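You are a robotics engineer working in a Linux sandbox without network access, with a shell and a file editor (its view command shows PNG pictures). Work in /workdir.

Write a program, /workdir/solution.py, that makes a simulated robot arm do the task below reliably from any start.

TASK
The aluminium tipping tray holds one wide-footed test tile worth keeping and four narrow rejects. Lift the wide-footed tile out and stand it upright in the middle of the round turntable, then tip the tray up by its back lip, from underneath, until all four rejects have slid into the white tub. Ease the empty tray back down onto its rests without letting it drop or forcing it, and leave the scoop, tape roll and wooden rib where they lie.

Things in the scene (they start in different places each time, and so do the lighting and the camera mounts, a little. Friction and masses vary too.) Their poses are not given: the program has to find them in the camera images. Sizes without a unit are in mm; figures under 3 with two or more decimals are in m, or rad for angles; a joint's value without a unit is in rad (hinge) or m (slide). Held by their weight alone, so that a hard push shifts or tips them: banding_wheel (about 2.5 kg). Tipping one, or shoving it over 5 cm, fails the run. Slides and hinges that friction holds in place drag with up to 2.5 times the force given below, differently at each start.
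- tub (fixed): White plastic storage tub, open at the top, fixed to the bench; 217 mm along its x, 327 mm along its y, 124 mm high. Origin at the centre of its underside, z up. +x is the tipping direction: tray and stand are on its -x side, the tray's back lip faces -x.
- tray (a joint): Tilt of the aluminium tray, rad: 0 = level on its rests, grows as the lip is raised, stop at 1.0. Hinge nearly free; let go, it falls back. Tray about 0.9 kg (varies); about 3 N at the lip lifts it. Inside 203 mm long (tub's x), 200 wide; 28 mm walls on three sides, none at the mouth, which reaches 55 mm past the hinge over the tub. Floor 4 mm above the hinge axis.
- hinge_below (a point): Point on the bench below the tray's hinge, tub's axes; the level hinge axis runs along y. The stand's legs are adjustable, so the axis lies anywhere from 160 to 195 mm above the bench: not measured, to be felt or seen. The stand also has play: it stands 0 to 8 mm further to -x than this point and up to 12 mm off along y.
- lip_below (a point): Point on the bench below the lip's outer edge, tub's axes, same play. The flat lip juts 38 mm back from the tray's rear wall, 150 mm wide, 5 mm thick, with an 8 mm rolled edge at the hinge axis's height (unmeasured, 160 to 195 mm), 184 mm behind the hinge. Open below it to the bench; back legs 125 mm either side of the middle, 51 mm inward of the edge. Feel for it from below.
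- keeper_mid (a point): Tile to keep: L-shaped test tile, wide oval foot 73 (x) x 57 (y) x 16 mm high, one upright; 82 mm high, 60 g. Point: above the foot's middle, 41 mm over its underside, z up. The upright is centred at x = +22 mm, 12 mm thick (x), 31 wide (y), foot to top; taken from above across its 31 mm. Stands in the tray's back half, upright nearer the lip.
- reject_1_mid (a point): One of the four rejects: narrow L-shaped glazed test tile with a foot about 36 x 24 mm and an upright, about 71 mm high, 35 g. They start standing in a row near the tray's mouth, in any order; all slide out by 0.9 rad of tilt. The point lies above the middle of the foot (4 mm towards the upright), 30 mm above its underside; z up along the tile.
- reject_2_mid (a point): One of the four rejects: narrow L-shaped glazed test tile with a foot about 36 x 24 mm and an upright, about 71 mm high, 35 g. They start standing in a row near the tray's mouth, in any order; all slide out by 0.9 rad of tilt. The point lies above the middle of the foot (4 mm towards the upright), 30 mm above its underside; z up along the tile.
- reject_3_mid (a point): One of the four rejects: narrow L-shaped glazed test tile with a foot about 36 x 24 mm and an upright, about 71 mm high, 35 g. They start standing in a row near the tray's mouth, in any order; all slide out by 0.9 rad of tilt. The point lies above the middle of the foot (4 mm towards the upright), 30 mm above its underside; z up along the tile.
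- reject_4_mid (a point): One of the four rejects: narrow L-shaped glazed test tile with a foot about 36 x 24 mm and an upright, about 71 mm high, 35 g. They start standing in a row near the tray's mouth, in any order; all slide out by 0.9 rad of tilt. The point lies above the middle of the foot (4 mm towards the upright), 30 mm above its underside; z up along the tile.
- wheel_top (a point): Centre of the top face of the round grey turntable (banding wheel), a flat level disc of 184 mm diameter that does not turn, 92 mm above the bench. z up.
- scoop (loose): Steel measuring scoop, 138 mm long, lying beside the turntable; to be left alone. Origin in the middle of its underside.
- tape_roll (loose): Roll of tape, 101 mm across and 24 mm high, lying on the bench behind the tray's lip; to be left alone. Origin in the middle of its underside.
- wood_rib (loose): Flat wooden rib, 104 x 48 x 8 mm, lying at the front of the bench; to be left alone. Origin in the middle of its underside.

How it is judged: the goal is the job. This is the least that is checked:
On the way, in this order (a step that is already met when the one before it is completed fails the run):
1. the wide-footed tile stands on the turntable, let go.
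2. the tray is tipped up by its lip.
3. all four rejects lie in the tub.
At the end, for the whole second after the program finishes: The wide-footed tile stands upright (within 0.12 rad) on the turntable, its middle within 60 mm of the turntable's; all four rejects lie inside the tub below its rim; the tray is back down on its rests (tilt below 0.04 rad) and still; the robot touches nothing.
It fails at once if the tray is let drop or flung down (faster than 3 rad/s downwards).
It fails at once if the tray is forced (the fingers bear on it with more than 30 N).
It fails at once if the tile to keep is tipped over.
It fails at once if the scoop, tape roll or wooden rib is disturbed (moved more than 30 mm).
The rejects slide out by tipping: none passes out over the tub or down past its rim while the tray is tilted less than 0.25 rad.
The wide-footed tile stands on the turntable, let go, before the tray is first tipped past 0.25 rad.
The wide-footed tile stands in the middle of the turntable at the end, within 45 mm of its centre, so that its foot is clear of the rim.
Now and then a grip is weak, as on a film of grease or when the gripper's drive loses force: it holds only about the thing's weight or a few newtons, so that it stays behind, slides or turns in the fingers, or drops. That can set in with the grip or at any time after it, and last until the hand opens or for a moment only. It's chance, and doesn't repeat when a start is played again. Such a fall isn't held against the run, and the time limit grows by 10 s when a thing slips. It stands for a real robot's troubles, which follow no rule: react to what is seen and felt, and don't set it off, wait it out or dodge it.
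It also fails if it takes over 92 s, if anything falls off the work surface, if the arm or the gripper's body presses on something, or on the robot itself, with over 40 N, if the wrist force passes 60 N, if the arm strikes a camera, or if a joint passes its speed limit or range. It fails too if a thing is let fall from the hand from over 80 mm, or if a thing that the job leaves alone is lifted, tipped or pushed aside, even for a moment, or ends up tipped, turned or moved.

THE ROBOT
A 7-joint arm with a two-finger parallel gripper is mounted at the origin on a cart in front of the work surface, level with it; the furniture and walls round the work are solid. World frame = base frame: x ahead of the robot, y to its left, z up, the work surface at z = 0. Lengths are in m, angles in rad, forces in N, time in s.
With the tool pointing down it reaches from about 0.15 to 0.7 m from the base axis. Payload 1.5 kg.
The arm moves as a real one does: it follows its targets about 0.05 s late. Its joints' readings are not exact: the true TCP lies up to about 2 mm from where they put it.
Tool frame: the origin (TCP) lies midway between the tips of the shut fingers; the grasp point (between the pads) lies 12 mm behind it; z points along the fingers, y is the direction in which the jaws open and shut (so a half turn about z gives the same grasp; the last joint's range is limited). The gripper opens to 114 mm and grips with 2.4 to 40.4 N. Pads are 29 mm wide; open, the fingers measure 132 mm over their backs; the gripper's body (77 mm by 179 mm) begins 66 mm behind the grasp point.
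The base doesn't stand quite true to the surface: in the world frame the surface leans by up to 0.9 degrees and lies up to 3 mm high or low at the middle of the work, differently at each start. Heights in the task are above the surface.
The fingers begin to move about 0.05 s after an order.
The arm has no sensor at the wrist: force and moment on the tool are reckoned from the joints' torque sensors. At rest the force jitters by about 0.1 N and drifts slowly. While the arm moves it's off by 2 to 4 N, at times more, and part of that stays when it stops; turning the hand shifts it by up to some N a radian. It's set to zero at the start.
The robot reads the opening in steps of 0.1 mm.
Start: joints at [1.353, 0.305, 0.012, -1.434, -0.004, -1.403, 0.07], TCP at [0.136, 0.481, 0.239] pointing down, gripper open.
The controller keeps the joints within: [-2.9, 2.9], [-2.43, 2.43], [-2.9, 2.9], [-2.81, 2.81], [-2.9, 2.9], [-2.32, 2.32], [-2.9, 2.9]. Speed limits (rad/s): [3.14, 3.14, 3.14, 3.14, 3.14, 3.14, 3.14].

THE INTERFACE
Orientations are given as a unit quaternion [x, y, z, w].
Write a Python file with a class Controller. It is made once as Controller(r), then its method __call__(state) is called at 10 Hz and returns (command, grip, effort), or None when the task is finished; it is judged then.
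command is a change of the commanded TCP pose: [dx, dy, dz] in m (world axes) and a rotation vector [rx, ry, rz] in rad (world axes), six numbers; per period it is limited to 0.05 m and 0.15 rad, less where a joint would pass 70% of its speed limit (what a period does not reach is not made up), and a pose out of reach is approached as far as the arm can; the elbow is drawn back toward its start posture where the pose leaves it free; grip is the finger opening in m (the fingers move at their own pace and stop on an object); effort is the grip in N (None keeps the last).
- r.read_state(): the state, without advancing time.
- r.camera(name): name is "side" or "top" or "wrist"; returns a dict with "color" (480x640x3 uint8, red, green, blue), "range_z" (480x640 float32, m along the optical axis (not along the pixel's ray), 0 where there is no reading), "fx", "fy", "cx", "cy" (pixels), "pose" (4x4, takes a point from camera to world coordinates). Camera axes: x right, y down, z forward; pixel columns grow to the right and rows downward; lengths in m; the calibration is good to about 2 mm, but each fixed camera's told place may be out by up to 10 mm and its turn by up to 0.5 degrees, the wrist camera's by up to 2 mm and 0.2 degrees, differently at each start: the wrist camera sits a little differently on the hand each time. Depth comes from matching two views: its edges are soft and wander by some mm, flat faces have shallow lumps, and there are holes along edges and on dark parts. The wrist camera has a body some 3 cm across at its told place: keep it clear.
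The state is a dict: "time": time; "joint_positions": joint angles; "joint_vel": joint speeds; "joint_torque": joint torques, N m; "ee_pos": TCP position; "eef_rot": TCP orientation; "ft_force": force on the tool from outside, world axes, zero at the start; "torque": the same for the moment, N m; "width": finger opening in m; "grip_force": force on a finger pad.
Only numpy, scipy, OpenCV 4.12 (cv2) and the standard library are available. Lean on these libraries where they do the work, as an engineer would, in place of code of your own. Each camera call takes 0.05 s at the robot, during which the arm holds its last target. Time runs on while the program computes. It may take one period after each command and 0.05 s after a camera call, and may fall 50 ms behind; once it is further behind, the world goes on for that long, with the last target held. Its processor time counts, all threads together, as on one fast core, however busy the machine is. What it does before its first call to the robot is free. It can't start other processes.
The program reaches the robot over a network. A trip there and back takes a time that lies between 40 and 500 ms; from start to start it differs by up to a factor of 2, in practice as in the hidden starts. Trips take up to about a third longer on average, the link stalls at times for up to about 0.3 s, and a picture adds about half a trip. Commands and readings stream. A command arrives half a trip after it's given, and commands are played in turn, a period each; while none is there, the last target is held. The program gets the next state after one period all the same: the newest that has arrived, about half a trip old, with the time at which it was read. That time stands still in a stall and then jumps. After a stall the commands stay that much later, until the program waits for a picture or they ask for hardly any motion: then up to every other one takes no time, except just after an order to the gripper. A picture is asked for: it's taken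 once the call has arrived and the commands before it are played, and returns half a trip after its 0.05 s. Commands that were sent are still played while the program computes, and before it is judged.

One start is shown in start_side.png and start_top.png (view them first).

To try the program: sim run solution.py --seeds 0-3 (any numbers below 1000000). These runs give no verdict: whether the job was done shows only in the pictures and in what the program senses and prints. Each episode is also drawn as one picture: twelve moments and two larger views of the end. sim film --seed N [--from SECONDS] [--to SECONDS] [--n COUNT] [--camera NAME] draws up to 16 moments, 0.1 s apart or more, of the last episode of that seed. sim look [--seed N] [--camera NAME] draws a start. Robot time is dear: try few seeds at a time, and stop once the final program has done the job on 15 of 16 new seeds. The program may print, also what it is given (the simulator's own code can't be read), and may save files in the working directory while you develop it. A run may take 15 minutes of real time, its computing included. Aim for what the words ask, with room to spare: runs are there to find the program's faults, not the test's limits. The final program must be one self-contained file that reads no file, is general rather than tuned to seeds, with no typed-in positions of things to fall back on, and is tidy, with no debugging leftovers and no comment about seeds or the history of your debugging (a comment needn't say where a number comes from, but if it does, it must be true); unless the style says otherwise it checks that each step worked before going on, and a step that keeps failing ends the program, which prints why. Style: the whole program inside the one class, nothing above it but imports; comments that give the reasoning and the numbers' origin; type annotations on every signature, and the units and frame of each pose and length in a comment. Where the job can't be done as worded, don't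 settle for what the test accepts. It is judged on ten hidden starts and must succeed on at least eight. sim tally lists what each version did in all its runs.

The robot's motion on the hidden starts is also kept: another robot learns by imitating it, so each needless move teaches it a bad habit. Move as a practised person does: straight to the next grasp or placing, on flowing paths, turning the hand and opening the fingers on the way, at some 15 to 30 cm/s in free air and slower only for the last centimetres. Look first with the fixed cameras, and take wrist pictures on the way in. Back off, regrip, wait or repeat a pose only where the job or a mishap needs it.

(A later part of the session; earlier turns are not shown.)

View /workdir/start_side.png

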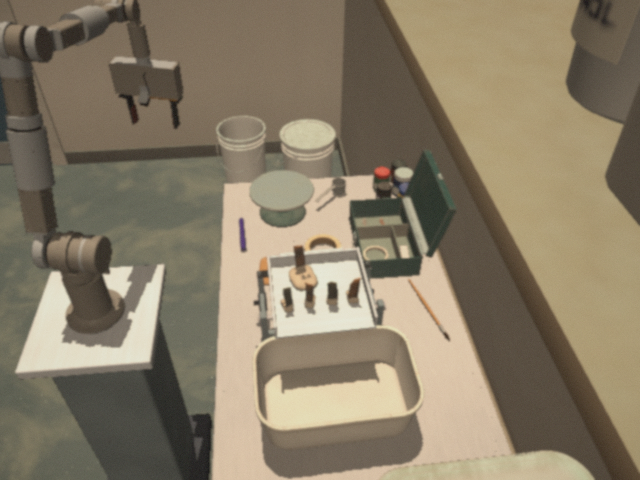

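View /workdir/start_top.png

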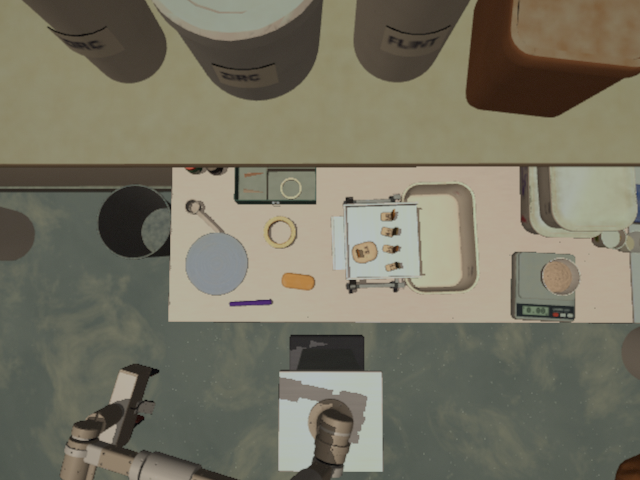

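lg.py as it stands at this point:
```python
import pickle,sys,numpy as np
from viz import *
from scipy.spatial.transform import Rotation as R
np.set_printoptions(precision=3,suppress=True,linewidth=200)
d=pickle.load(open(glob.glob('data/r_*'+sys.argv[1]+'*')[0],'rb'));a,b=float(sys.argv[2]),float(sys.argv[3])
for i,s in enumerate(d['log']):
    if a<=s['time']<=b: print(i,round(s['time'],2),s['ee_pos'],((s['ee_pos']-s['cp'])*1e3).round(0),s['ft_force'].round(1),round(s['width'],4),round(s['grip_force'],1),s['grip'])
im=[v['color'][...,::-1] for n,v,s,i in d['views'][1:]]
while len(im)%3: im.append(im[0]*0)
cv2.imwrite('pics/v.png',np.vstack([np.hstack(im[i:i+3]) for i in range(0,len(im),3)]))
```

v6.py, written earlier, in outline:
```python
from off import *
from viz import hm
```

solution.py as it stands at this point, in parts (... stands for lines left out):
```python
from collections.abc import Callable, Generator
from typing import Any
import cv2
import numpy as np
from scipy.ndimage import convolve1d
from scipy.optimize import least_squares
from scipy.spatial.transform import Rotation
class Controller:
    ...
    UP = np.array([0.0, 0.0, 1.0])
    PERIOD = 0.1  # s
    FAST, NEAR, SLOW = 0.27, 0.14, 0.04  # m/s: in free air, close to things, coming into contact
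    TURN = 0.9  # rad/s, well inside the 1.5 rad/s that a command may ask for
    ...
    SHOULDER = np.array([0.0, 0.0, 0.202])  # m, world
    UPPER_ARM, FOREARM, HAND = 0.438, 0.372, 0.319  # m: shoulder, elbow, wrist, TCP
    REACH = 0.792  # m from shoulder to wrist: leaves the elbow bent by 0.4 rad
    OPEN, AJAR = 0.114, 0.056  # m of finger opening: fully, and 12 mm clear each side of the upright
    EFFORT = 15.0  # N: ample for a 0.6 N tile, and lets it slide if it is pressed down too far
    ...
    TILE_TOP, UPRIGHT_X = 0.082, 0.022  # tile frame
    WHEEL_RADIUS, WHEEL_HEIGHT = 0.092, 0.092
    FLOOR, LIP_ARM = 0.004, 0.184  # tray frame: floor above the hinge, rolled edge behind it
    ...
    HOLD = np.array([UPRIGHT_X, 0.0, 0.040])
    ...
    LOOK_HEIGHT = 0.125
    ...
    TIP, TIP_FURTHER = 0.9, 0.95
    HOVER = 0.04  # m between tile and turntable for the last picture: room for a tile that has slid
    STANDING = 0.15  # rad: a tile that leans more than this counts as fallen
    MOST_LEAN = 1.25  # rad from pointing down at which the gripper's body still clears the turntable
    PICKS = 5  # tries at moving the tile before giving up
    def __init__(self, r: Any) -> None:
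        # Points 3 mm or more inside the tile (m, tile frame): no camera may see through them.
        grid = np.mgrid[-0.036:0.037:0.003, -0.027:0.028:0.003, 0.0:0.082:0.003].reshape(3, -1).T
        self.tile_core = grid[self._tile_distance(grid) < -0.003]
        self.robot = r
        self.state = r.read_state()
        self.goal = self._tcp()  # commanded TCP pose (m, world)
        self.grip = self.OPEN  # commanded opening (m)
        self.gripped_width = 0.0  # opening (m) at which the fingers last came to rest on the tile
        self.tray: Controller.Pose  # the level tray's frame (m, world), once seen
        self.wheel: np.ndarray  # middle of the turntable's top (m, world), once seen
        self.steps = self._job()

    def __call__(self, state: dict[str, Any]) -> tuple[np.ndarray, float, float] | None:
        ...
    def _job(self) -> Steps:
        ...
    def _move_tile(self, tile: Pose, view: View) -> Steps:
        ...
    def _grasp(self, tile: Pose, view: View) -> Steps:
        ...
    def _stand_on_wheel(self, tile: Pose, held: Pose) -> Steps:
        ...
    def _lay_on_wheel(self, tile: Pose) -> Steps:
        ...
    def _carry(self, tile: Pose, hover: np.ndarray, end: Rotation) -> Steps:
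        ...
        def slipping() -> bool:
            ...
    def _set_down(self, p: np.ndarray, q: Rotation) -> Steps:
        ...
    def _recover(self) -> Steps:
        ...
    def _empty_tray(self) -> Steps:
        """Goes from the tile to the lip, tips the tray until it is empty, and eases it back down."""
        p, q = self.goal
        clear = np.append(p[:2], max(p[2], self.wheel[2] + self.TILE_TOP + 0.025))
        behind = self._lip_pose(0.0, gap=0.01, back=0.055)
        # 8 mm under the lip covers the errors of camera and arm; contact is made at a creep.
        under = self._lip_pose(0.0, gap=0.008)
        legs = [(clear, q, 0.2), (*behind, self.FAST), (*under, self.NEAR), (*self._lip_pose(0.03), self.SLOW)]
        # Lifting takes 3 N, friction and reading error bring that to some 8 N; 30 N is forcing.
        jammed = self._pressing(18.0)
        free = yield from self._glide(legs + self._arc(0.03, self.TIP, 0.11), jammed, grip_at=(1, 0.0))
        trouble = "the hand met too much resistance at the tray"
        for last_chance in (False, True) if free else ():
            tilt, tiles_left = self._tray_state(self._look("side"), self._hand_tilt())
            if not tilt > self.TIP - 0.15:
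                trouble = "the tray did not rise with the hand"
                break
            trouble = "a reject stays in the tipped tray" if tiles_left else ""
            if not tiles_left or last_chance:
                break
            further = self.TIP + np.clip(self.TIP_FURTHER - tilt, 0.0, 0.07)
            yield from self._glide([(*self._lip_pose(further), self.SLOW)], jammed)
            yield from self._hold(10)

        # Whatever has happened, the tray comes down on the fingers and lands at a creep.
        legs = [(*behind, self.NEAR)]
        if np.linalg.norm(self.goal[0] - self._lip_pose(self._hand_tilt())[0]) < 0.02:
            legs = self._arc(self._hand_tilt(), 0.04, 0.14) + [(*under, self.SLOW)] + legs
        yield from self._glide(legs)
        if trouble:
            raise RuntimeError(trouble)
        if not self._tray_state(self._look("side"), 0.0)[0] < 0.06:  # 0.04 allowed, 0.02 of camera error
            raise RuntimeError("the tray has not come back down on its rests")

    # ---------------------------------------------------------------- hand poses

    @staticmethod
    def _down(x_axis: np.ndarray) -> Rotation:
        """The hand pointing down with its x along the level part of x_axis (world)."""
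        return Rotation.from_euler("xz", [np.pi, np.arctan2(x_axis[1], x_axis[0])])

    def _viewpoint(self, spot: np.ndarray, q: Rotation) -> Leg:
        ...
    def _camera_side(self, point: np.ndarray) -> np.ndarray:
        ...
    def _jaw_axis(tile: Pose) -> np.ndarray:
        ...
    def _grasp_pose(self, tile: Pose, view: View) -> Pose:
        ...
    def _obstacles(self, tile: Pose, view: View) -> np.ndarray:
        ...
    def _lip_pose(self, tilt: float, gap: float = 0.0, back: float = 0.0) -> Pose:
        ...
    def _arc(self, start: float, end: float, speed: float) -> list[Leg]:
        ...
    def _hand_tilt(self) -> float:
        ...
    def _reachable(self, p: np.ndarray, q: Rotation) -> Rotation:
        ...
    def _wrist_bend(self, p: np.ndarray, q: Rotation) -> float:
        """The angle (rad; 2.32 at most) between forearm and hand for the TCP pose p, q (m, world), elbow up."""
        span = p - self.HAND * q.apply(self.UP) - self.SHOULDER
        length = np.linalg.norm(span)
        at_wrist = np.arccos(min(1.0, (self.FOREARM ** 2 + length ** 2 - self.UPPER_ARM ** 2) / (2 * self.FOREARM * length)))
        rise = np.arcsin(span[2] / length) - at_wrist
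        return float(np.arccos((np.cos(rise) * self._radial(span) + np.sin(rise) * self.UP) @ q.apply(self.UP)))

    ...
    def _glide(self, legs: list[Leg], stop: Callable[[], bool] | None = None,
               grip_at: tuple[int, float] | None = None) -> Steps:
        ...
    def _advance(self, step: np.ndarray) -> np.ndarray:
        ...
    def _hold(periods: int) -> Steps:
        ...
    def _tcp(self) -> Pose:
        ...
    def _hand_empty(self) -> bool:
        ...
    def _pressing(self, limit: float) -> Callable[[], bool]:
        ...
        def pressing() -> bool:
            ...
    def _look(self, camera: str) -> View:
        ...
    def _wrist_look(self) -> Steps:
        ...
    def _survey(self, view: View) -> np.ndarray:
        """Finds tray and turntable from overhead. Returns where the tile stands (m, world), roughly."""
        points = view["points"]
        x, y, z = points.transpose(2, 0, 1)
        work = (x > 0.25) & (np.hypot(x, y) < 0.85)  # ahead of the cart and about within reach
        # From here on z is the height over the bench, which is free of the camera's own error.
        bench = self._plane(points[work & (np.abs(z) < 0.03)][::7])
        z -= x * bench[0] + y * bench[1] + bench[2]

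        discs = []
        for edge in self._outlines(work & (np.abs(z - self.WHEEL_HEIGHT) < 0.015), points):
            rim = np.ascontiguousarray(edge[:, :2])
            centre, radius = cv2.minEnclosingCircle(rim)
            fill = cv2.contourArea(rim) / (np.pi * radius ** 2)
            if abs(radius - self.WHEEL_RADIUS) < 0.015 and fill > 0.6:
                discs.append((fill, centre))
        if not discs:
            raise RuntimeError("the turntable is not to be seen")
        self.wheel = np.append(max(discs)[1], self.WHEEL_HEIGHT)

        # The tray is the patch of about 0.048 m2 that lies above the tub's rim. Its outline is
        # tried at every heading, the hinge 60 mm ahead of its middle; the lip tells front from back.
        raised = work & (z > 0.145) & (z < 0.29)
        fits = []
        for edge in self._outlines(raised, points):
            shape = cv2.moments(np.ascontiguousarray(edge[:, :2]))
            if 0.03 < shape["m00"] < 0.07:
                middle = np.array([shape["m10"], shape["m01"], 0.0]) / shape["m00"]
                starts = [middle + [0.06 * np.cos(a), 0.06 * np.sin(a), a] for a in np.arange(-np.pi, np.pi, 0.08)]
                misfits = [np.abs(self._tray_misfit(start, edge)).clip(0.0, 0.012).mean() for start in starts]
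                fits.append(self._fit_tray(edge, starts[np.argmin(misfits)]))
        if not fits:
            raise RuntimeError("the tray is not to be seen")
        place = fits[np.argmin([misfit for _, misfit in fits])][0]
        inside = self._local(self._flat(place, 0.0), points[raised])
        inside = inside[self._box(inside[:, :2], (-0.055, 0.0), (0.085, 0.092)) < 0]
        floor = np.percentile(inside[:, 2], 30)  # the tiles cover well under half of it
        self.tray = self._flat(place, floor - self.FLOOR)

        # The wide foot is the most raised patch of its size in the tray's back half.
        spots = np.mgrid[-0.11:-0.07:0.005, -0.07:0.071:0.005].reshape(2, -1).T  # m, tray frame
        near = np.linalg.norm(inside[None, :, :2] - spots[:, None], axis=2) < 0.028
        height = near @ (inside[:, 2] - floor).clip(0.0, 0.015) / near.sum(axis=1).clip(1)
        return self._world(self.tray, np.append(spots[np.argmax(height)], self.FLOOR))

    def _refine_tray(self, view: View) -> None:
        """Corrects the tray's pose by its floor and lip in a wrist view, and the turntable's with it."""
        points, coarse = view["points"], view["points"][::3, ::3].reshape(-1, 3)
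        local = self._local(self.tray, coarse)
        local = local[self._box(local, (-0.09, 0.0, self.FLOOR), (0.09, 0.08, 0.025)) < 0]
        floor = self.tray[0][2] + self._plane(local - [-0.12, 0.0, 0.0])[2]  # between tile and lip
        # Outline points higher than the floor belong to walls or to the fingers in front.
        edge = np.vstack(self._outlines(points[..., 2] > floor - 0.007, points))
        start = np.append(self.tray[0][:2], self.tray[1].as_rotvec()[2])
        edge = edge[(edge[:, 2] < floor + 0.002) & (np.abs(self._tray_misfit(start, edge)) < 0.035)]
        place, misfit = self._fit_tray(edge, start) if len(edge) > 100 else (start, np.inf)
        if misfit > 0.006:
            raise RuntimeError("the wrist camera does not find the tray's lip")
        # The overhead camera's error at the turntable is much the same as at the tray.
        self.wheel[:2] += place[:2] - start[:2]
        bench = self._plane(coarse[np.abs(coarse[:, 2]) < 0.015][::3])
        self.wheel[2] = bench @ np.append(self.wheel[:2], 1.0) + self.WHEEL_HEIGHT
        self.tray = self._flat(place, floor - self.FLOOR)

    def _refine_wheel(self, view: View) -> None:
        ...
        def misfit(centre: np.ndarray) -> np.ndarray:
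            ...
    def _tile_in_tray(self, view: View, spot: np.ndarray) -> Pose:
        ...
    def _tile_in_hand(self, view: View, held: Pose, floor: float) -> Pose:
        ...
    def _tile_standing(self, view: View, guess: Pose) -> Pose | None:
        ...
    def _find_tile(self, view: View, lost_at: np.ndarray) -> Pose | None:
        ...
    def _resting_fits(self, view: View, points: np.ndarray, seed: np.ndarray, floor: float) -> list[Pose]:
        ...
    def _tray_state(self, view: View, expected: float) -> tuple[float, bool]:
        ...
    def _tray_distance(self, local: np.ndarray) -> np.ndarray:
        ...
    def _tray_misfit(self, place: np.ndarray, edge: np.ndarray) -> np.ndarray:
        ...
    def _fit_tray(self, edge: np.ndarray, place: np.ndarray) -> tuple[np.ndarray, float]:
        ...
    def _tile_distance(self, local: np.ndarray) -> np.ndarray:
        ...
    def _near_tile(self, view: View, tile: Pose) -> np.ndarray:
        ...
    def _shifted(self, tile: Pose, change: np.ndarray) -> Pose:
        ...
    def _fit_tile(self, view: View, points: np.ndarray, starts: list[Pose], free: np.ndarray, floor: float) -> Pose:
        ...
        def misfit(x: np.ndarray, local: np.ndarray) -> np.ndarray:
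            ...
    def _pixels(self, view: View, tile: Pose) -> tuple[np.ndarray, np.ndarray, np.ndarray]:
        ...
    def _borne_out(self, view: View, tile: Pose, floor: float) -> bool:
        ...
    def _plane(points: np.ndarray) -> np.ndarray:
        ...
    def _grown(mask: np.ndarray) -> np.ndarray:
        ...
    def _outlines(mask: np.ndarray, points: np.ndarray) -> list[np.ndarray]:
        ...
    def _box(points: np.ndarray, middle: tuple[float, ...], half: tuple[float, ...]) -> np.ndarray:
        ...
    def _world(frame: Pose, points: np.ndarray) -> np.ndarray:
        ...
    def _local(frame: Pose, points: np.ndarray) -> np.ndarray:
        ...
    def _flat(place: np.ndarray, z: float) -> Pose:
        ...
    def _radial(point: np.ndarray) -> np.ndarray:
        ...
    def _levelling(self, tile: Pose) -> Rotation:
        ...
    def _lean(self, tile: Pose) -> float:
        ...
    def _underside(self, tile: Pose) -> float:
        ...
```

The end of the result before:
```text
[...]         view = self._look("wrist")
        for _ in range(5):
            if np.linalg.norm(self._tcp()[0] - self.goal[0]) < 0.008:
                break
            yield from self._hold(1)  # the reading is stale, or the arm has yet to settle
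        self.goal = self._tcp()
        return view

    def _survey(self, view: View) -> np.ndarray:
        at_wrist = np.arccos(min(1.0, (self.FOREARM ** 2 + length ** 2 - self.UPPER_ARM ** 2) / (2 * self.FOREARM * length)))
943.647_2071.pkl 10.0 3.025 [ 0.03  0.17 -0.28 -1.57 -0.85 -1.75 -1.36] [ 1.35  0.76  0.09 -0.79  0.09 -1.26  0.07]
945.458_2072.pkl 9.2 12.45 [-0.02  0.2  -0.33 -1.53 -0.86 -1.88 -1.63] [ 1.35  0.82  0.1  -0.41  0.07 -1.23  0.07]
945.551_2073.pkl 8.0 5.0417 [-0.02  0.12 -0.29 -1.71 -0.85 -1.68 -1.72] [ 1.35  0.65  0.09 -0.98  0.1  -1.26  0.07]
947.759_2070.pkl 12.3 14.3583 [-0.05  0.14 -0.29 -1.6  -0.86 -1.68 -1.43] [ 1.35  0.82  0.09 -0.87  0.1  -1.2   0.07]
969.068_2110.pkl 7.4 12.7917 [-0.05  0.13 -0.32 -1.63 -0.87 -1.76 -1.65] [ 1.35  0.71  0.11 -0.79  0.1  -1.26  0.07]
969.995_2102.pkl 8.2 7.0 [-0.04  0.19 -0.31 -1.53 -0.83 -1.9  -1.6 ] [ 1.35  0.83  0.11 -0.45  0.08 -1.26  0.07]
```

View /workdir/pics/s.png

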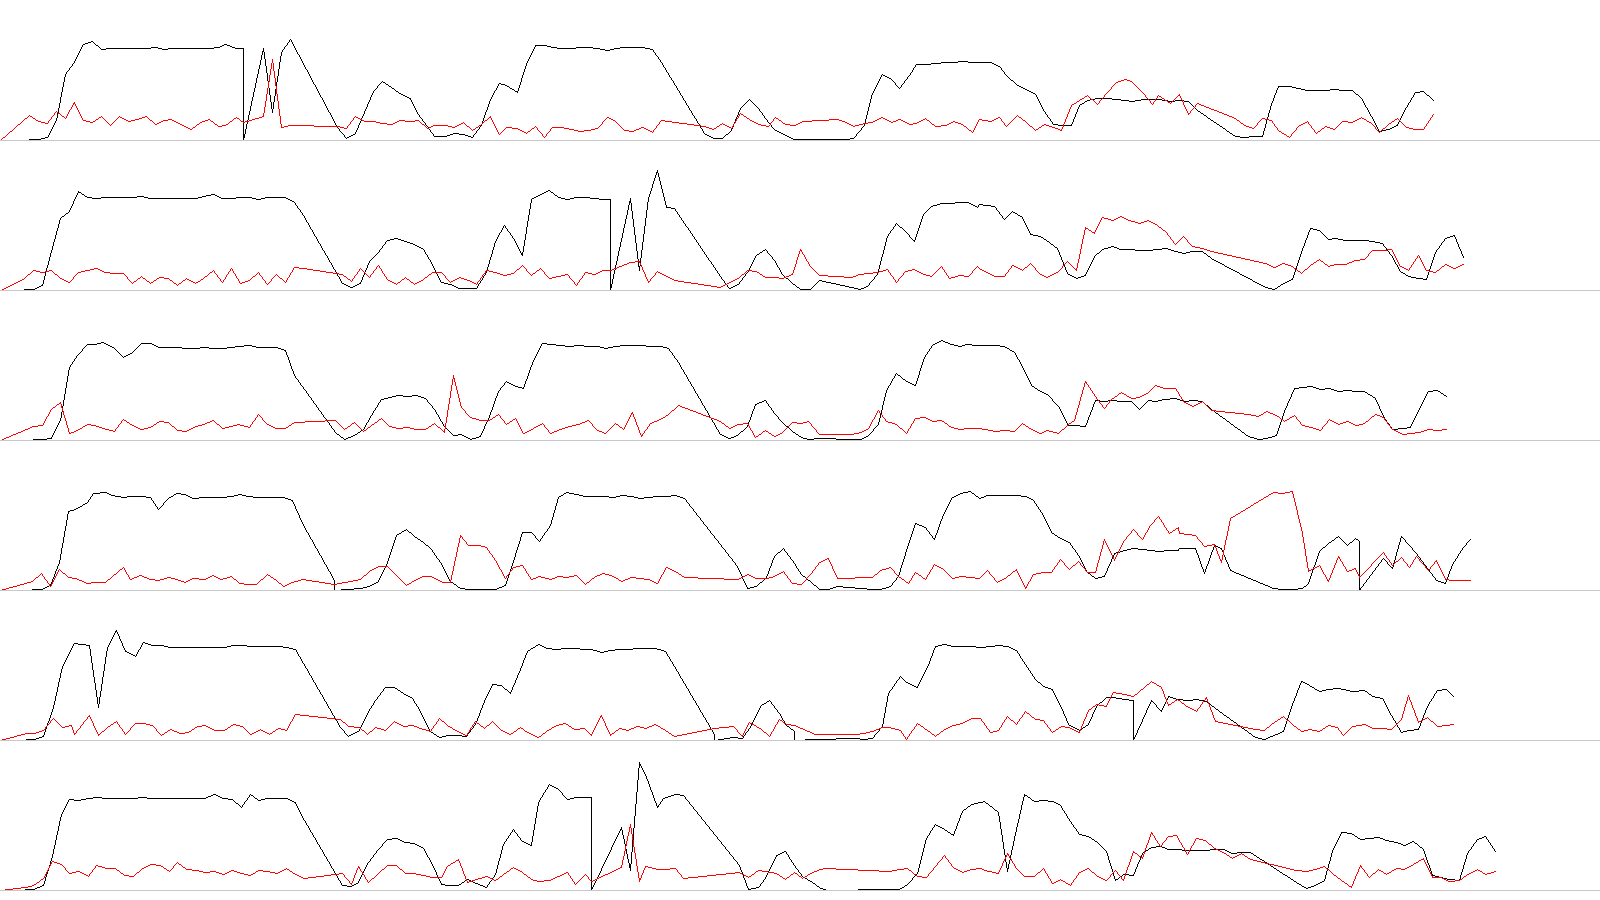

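```bash
cd /workdir; python3 lg.py 947.759 12 15.2 | cut -c1-100;python3 lg.py 947.759 4.6 5.9 | cut -c1-100; sim film --seed 11 --from 12.8 --to 14.6 --n 6 --camera side; sim film --seed 11 --from 12.0 --to 14.2 --n 6 --camera wrist
```

View /workdir/pics/v.png

```text
107 12.08 [ 0.587 -0.005  0.129] [  0.   4. -21.] [0.1 2.  1. ] 0.0005 0.0 0.0
108 12.18 [ 0.587 -0.006  0.132] [  0.   3. -29.] [-1.2  1.8 -0.5] 0.0005 0.0 0.0
109 12.28 [ 0.587 -0.006  0.136] [  0.   5. -36.] [ 1.5  2.3 -5.6] 0.0005 1.7 0.0
110 12.38 [ 0.587 -0.005  0.147] [  1.   7. -36.] [ 1.6  1.1 -3.2] 0.0005 1.6 0.0
111 12.49 [ 0.586 -0.006  0.16 ] [  1.   9. -34.] [ 0.7  5.3 -3.2] 0.0005 2.3 0.0
112 12.59 [ 0.586 -0.007  0.171] [  1.  11. -33.] [ 1.7  6.9 -2.4] 0.0005 2.5 0.0
113 12.69 [ 0.585 -0.009  0.183] [  2.  13. -31.] [ 1.1  5.8 -2.1] 0.0005 2.5 0.0
114 12.78 [ 0.585 -0.011  0.193] [  2.  16. -31.] [ 1.8  7.7 -1.9] 0.0005 2.4 0.0
115 12.88 [ 0.584 -0.014  0.202] [  3.  18. -31.] [ 2.2  8.9 -1.1] 0.0005 2.4 0.0
116 12.99 [ 0.583 -0.018  0.215] [  3.  19. -28.] [ 1.3  6.9 -0.4] 0.0005 2.3 0.0
117 13.09 [ 0.581 -0.023  0.225] [  3.  21. -27.] [2.  7.5 1.1] 0.0005 2.1 0.0
118 13.11 [ 0.581 -0.024  0.227] [  5.  26. -34.] [0.9 7.  0.1] 0.0005 2.1 0.0
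119 13.28 [ 0.578 -0.036  0.243] [  3.  22. -25.] [-1.5  6.7 -0.2] 0.0005 1.9 0.0
120 13.38 [ 0.577 -0.039  0.246] [  4.  23. -27.] [ 2.   4.3 -2.8] 0.0005 1.8 0.0
121 13.49 [ 0.575 -0.048  0.257] [  2.  17. -19.] [-0.7  5.6  0.9] 0.0005 1.5 0.0
122 13.57 [ 0.574 -0.054  0.263] [  1.  11. -13.] [-2.1  2.7 -0.3] 0.0005 1.4 0.0
123 13.68 [ 0.573 -0.057  0.268] [-0.  7. -8.] [ 1.4  6.9 -5.4] 0.0005 3.9 0.0
124 14.15 [ 0.573 -0.059  0.27 ] [-1.  3. -3.] [ 2.   8.2 -8.9] 0.0005 5.2 0.0
125 14.25 [ 0.573 -0.059  0.27 ] [-3. -3.  4.] [ 2.1  8.1 -8.8] 0.0005 5.1 0.0
126 14.36 [ 0.573 -0.059  0.27 ] [ -5. -11.  13.] [  2.    6.8 -10. ] 0.0005 5.0 0.0
127 14.47 [ 0.573 -0.059  0.27 ] [ -7. -20.  24.] [-0.5  4.3 -5.6] 0.0005 3.5 0.0
128 14.54 [ 0.573 -0.058  0.269] [ -8. -26.  34.] [-1.5  0.7 -1.7] 0.0005 1.1 0.0
129 14.66 [ 0.578 -0.05   0.26 ] [ -5. -24.  38.] [-0.5  2.5 -1.6] 0.0005 0.9 0.0
130 14.76 [ 0.58  -0.042  0.25 ] [ -4. -21.  40.] [-0.   1.1 -0.1] 0.0005 0.7 0.0
131 14.87 [ 0.582 -0.032  0.236] [ -3. -16.  39.] [ 0.1  3.7 -1.8] 0.0005 1.0 0.0
132 14.97 [ 0.584 -0.027  0.225] [ -2. -14.  41.] [ 0.4  2.3 -0.4] 0.0005 0.8 0.0
133 15.06 [ 0.585 -0.021  0.213] [ -1. -11.  43.] [-1.   2.4  0.2] 0.0005 0.8 0.0
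134 15.11 [ 0.586 -0.019  0.207] [ -1. -10.  49.] [ 0.3  0.6 -1.4] 0.0005 0.9 0.0
135 15.11 [ 0.586 -0.019  0.207] [ -1. -10.  61.] [ 0.3  0.6 -1.4] 0.0005 0.9 0.0
40 4.61 [ 0.614 -0.072  0.237] [ 3. -0. 33.] [-0.6 -0.7  0.8] 0.0582 0.0 0.0
41 4.71 [ 0.614 -0.072  0.224] [ 3. -0. 19.] [ 0.5 -0.   1.6] 0.0563 0.0 0.0
42 4.79 [ 0.614 -0.072  0.214] [ 3.  0. 10.] [0.2 0.5 1.6] 0.0548 0.0 0.0
43 4.92 [ 0.613 -0.072  0.205] [2. 0. 1.] [-0.5  0.1  0.8] 0.0428 0.0 0.0
44 5.01 [ 0.612 -0.071  0.203] [ 2.  1. -1.] [-0.7 -0.1  0.7] 0.0326 0.1 0.0
45 5.12 [ 0.613 -0.071  0.202] [ 2.  1. -3.] [-0.8 -0.3  6.8] 0.0262 14.9 0.0
46 5.2 [ 0.613 -0.071  0.202] [ 2.  1. -8.] [-0.9 -1.1  5.4] 0.0262 14.9 0.0
47 5.32 [ 0.613 -0.071  0.202] [  2.   1. -19.] [-1.  -1.   5.3] 0.0262 14.9 0.0
48 5.4 [ 0.613 -0.071  0.202] [  2.   0. -35.] [-0.8 -1.   5.2] 0.0262 14.9 0.0
49 5.51 [ 0.613 -0.071  0.202] [  3.  -3. -50.] [-0.9 -1.5  3.3] 0.0262 14.9 0.0
50 5.62 [ 0.611 -0.071  0.203] [  5. -14. -58.] [ 0.5 -0.   1.3] 0.0262 14.9 0.0
51 5.71 [ 0.608 -0.07   0.209] [  8. -35. -55.] [-1.7 -0.  -2.2] 0.0262 14.9 0.0
52 5.81 [ 0.612 -0.071  0.225] [ 20. -60. -39.] [ 2.3 -1.7 -1. ] 0.0262 14.9 0.0
53 5.9 [ 0.611 -0.07   0.24 ] [ 27. -85. -24.] [ 0.4 -1.2  0.6] 0.0262 14.9 0.0
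picture: /workdir/pics/part_1_11.png
picture: /workdir/pics/part_2_11.png
```

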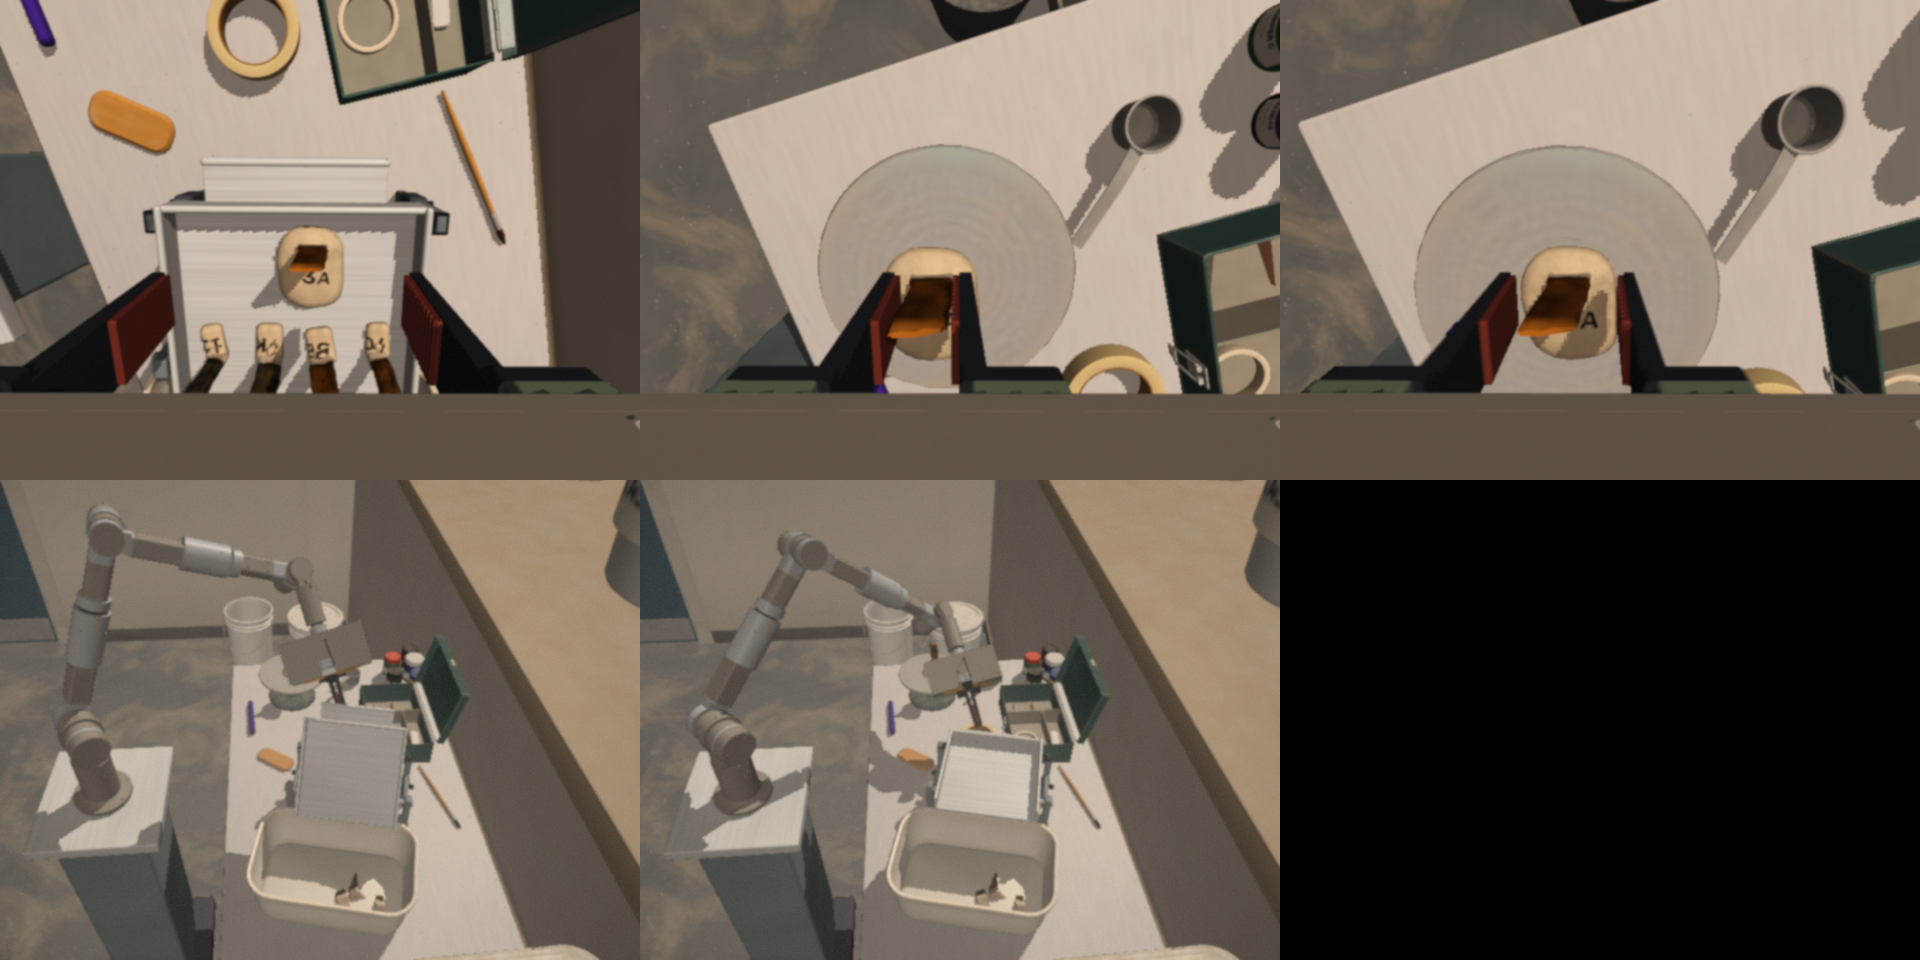

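```bash
cd /workdir; cat > v10.py <<'E'
from v6 import *
Base._survey
ims=[]
for f in sorted(glob.glob('data/r_*')):
    d,c,L=load(f[12:-4]);hz=d['tray'][0][2];v=L(0);Base._survey(c,v)
    l=c._local(c.tray,v['points'].reshape(-1,3));l[:,2]+=c.tray[0][2];col=v['color'].reshape(-1,3)
    # far rim by colour profile projected at rim height
    P=v['pose'];xs=np.arange(.17,.29,.0005);prof=[]
    for x in xs:
        w=c._world(c.tray,np.c_[np.full(30,x),np.linspace(-.08,.08,30),np.full(30,.124-c.tray[0][2])]);w[:,2]+=np.nanmedian(cloudz:=0) 
        q=(w-P[:3,3])@P[:3,:3];prof.append(cv2.remap(v['color'].mean(2).astype(np.float32),(v['fx']*q[:,0]/q[:,2]+v['cx']).astype(np.float32)[None],(v['fy']*q[:,1]/q[:,2]+v['cy']).astype(np.float32)[None],1).mean())
    prof=np.array(prof);m=(abs(l[:,1])<.08)&(l[:,0]>.15)&(l[:,0]<.3)&(l[:,2]>.085)
    print(f[12:-4],'h',round(c.tray[0][2],3),round(hz,3),'far rim depth',np.percentile(l[m,0],[50,95]).round(3),'bright',xs[(prof-cv2.blur(prof[None],(41,1))[0]).argmax()].round(4))
E
python3 v10.py; sim film --seed 14 --from 11.9 --to 13.4 --n 16 --camera side
```

View /workdir/pics/part_1_11.png

```text
14874.608_1271 h 0.179 0.185 far rim depth [0.166 0.229] bright 0.2295
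14878.029_1272 h 0.187 0.189 far rim depth [0.223 0.277] bright 0.2275
14878.467_1275 h 0.164 0.164 far rim depth [0.192 0.231] bright 0.227
15315.228_1453 h 0.187 0.189 far rim depth [0.186 0.229] bright 0.227
15335.228_1476 h 0.172 0.171 far rim depth [0.215 0.274] bright 0.23
15335.698_1474 h 0.182 0.187 far rim depth [0.188 0.226] bright 0.227
15612.839_1718 h 0.159 0.161 far rim depth [0.206 0.265] bright 0.2355
15613.435_1716 h 0.182 0.187 far rim depth [0.188 0.226] bright 0.227
15781.943_1872 h 0.182 0.187 far rim depth [0.188 0.226] bright 0.227
15785.808_1869 h 0.189 0.19 far rim depth [0.178 0.224] bright 0.2255
15796.819_1870 h 0.174 0.176 far rim depth [0.224 0.283] bright 0.23
15919.187_2045 h 0.181 0.183 far rim depth [0.192 0.229] bright 0.227
15943.647_2071 h 0.182 0.185 far rim depth [0.213 0.262] bright 0.229
15945.458_2072 h 0.179 0.181 far rim depth [0.203 0.248] bright 0.233
15945.551_2073 h 0.186 0.186 far rim depth [0.183 0.225] bright 0.2285
15947.759_2070 h 0.161 0.16 far rim depth [0.185 0.241] bright 0.2365
15969.068_2110 h 0.189 0.195 far rim depth [0.187 0.225] bright 0.23
15969.995_2102 h 0.183 0.183 far rim depth [0.199 0.24 ] bright 0.2265
picture: /workdir/pics/part_3_14.png
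```

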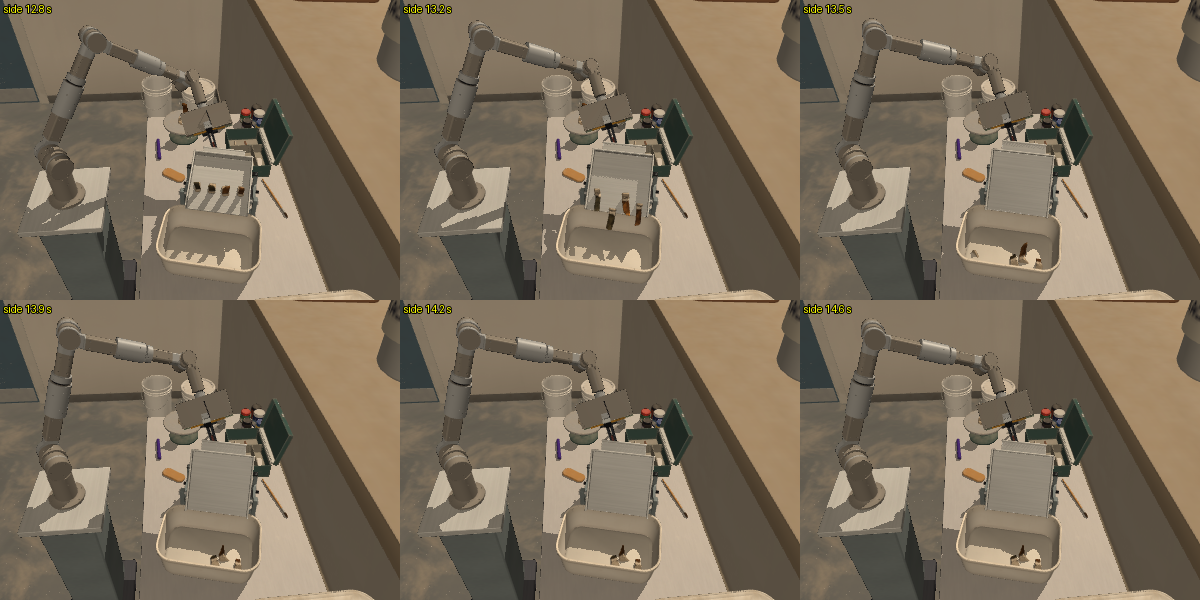

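```bash
cd /workdir; python3 - <<'E'
exec(open('ed.py').read())
between("        # Lifting takes 3 N","        # Whatever has happened",'''        # The mouth of a low tray comes down on the tub's rim (124 mm high, and in the overhead
        # pictures up to 34 mm ahead of the hinge) before the tray gets to its stop.
        rim_tilt = np.arctan2(self.hinge_height - 0.124, 0.034)
        top = min(self.TIP, rim_tilt - 0.04)
        # Lifting takes 3 N, friction and reading error bring that to some 9 N; 30 N is forcing.
        if (yield from self._glide(legs + self._arc(0.03, top, 0.11), self._pressing(18.0), grip_at=(1, 0.0))):
            trouble = yield from self._see_emptied(top)
        else:
            trouble = "the hand met too much resistance at the tray"

''')
rep('''    # ---------------------------------------------------------------- hand poses
''','''    def _see_emptied(self, top: float) -> Steps:
        """With the tray held at tilt top (rad), sees that it is empty. Returns what is wrong, or ""."""
        tilt, tiles_left = self._tray_state(self._look("side"), top)
        if not tilt > top - 0.15:
            return "the tray did not rise with the hand"
        if tiles_left:
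            # Feel the way further, so slowly that the link's delay adds only a few newtons.
            further = min(self.TIP_FURTHER, top + self.TIP_FURTHER - tilt)
            if further > top:
                yield from self._glide(self._arc(top, further, 0.015), self._pressing(6.0))
            yield from self._hold(5)
            tiles_left = self._tray_state(self._look("side"), self._hand_tilt())[1]
        return "a reject stays in the tipped tray" if tiles_left else ""

    # ---------------------------------------------------------------- hand poses
''')
rep('''        self.tray = self._flat(place, floor - self.FLOOR)

    def _refine_wheel''','''        self.tray = self._flat(place, floor - self.FLOOR)
        self.hinge_height = self.tray[0][2] - bench @ np.append(place[:2], 1.0)

    def _refine_wheel''')
rep('''        self.wheel: np.ndarray''','''        self.hinge_height: float  # m above the bench, once seen
        self.wheel: np.ndarray''')
rep('''        at_wrist = np.arccos(min(1.0, (self.FOREARM ** 2 + length ** 2 - self.UPPER_ARM ** 2) / (2 * self.FOREARM * length)))
        rise = np.arcsin(span[2] / length) - at_wrist
''','''        cosine = (self.FOREARM ** 2 + length ** 2 - self.UPPER_ARM ** 2) / (2 * self.FOREARM * length)
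        rise = np.arcsin(span[2] / length) - np.arccos(min(1.0, cosine))  # the forearm's, above level
''')
rep('''# 0.04 allowed, 0.02 of camera error''','''# rad: 0.04 plus camera error''')
rep('''        if not self._tray_state(self._look("side"), 0.0)[0] < 0.06:''','''        if not self._tray_state(self._look("side"), 0.0)[0] < 0.06:''')
save()
E
awk 'length>120' solution.py; grep -n -i -E "seed[^s]|dbg|lambda" solution.py | head
cat > inj2.py <<'E'

Dev=Controller
class Controller(Dev):
    first=True
    def _tray_state(self,v,e):
        t,l=super()._tray_state(v,e);print('h',self.hinge_height,'expected',e)
        if self.first: self.first=False; return t,True
        return t,l
E
cat solution.py devtail.py inj2.py > dev_f.py; sim run dev_f.py --seeds 11 | tail -12
```

```text
594:        # the TCP), the rejects (nearer the mouth) and the tape roll (24 mm, so never a seed).
604:            seed, floor = np.median(flat[part], axis=0), np.median(floors[part])
605:            patch = likely & (patches == patches[part][0]) & (np.linalg.norm((flat - seed)[:, :2], axis=1) < 0.08)
607:            for tile in self._resting_fits(view, points, seed, floor) if len(points) > 200 else ():
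622:    def _resting_fits(self, view: View, points: np.ndarray, seed: np.ndarray, floor: float) -> list[Pose]:
624:        best fits points (m, world), starting with its tall part at seed (m, world)."""
633:                starts.append((np.append(seed[:2] - top[:2], floor - lowest), q))
    8.0 _tile_in_hand 0.10s ([0.4702, 0.3385, 0.1279], [0.001, -0.003, 1.268]) ()
    9.6 _tile_standing 0.03s ([0.4807, 0.3375, 0.0875], [0.0, 0.0, 1.313]) ()
    13.9 _tray_state 0.04s (0.8147, False) ()
    h 0.1614988016357657 expected 0.794294267468945
    16.1 _tray_state 0.04s (0.8694, False) ()
    h 0.1614988016357657 expected 0.88
    18.9 _tray_state 0.05s (-0.0002, False) ()
    h 0.1614988016357657 expected 0.0
    Done: the tile stands on the turntable, and the tray is empty and back on its rests.
    /workdir/data/r_1799216137.406_2302.pkl
seed 11 drawn, picture: /workdir/pics/film_27_11.png
1 run
```

```bash
cd /workdir; sed -i 's/(24 mm, so never a seed)/(24 mm, so never tall)/; s/\bseeds\b/peaks/g; s/\bseed\b/peak/g' solution.py; grep -n "peak" solution.py; sim run solution.py --seeds 100-107 | grep -v drawn;  sim run solution.py --seeds 108-115 | grep -v drawn; ls -t pics | head -16
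```

```text
598:        peaks = cv2.connectedComponents(cv2.morphologyEx(tall, cv2.MORPH_OPEN, np.ones((3, 3), np.uint8)))[1].ravel()
602:        for label in np.argsort(-np.bincount(peaks)[1:])[:4] + 1:
603:            part = peaks == label
604:            peak, floor = np.median(flat[part], axis=0), np.median(floors[part])
605:            patch = likely & (patches == patches[part][0]) & (np.linalg.norm((flat - peak)[:, :2], axis=1) < 0.08)
607:            for tile in self._resting_fits(view, points, peak, floor) if len(points) > 200 else ():
622:    def _resting_fits(self, view: View, points: np.ndarray, peak: np.ndarray, floor: float) -> list[Pose]:
624:        best fits points (m, world), starting with its tall part at peak (m, world)."""
633:                starts.append((np.append(peak[:2] - top[:2], floor - lowest), q))
seed 100: ran (18.52 s, 0.38 s of it while the program computed)
  peaks (forces smoothed over 0.04 s; joint_speed as a share of its limit): {'wrist_N': 6.55, 'joint_speed': 0.27}
  printed:
    Done: the tile stands on the turntable, and the tray is empty and back on its rests.
seed 101: ran (25.09 s, 0.44 s of it while the program computed)
  peaks (forces smoothed over 0.04 s; joint_speed as a share of its limit): {'wrist_N': 6.82, 'joint_speed': 0.26}
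  printed:
    The grip is weak: setting the tile back to take it again.
    The grip is weak: setting the tile back to take it again.
    Done: the tile stands on the turntable, and the tray is empty and back on its rests.
seed 102: ran (18.52 s, 0.32 s of it while the program computed)
  peaks (forces smoothed over 0.04 s; joint_speed as a share of its limit): {'wrist_N': 6.45, 'joint_speed': 0.24}
  printed:
    Done: the tile stands on the turntable, and the tray is empty and back on its rests.
seed 103: ran (18.52 s, 0.31 s of it while the program computed)
  peaks (forces smoothed over 0.04 s; joint_speed as a share of its limit): {'wrist_N': 6.46, 'joint_speed': 0.3}
  printed:
    Done: the tile stands on the turntable, and the tray is empty and back on its rests.
seed 104: ran (17.62 s, 0.16 s of it while the program computed)
  peaks (forces smoothed over 0.04 s; joint_speed as a share of its limit): {'wrist_N': 6.43, 'joint_speed': 0.35}
  printed:
    Done: the tile stands on the turntable, and the tray is empty and back on its rests.
seed 105: ran (17.87 s, 0.17 s of it while the program computed)
  peaks (forces smoothed over 0.04 s; joint_speed as a share of its limit): {'wrist_N': 6.68, 'joint_speed': 0.26}
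  printed:
    Done: the tile stands on the turntable, and the tray is empty and back on its rests.
seed 106: ran (19.17 s, 0.3 s of it while the program computed)
  peaks (forces smoothed over 0.04 s; joint_speed as a share of its limit): {'wrist_N': 6.38, 'joint_speed': 0.33}
  printed:
    Done: the tile stands on the turntable, and the tray is empty and back on its rests.
seed 107: ran (17.84 s, 0.28 s of it while the program computed)
  peaks (forces smoothed over 0.04 s; joint_speed as a share of its limit): {'wrist_N': 5.43, 'joint_speed': 0.26}
  printed:
    Done: the tile stands on the turntable, and the tray is empty and back on its rests.
8 run
seed 108: ran (17.97 s, 0.29 s of it while the program computed)
  peaks (forces smoothed over 0.04 s; joint_speed as a share of its limit): {'wrist_N': 6.01, 'joint_speed': 0.24}
  printed:
    Done: the tile stands on the turntable, and the tray is empty and back on its rests.
seed 109: ran (17.86 s, 0.28 s of it while the program computed)
  peaks (forces smoothed over 0.04 s; joint_speed as a share of its limit): {'wrist_N': 6.11, 'joint_speed': 0.26}
  printed:
    Done: the tile stands on the turntable, and the tray is empty and back on its rests.
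seed 110: ran (17.39 s, 0.32 s of it while the program computed)
  peaks (forces smoothed over 0.04 s; joint_speed as a share of its limit): {'wrist_N': 6.47, 'joint_speed': 0.26}
  printed:
    Done: the tile stands on the turntable, and the tray is empty and back on its rests.
seed 111: ran (18.65 s, 0.33 s of it while the program computed)
  peaks (forces smoothed over 0.04 s; joint_speed as a share of its limit): {'wrist_N': 5.58, 'joint_speed': 0.27}
  printed:
    Done: the tile stands on the turntable, and the tray is empty and back on its rests.
seed 112: ran (17.64 s, 0.23 s of it while the program computed)
  peaks (forces smoothed over 0.04 s; joint_speed as a share of its limit): {'wrist_N': 6.87, 'joint_speed': 0.27}
  printed:
    Done: the tile stands on the turntable, and the tray is empty and back on its rests.
seed 113: ran (18.92 s, 0.18 s of it while the program computed)
  peaks (forces smoothed over 0.04 s; joint_speed as a share of its limit): {'wrist_N': 6.63, 'joint_speed': 0.4}
  printed:
    Done: the tile stands on the turntable, and the tray is empty and back on its rests.
seed 114: ran (18.65 s, 0.23 s of it while the program computed)
  peaks (forces smoothed over 0.04 s; joint_speed as a share of its limit): {'wrist_N': 5.82, 'joint_speed': 0.29}
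  printed:
    Done: the tile stands on the turntable, and the tray is empty and back on its rests.
seed 115: ran (17.32 s, 0.31 s of it while the program computed)
  peaks (forces smoothed over 0.04 s; joint_speed as a share of its limit): {'wrist_N': 5.92, 'joint_speed': 0.27}
  printed:
    Done: the tile stands on the turntable, and the tray is empty and back on its rests.
8 run
film_43_115.png
film_43_114.png
film_43_113.png
film_43_112.png
film_43_111.png
film_43_110.png
film_43_109.png
film_43_108.png
film_35_107.png
film_35_106.png
film_35_105.png
film_35_104.png
film_35_103.png
film_35_102.png
film_35_101.png
film_35_100.png
```

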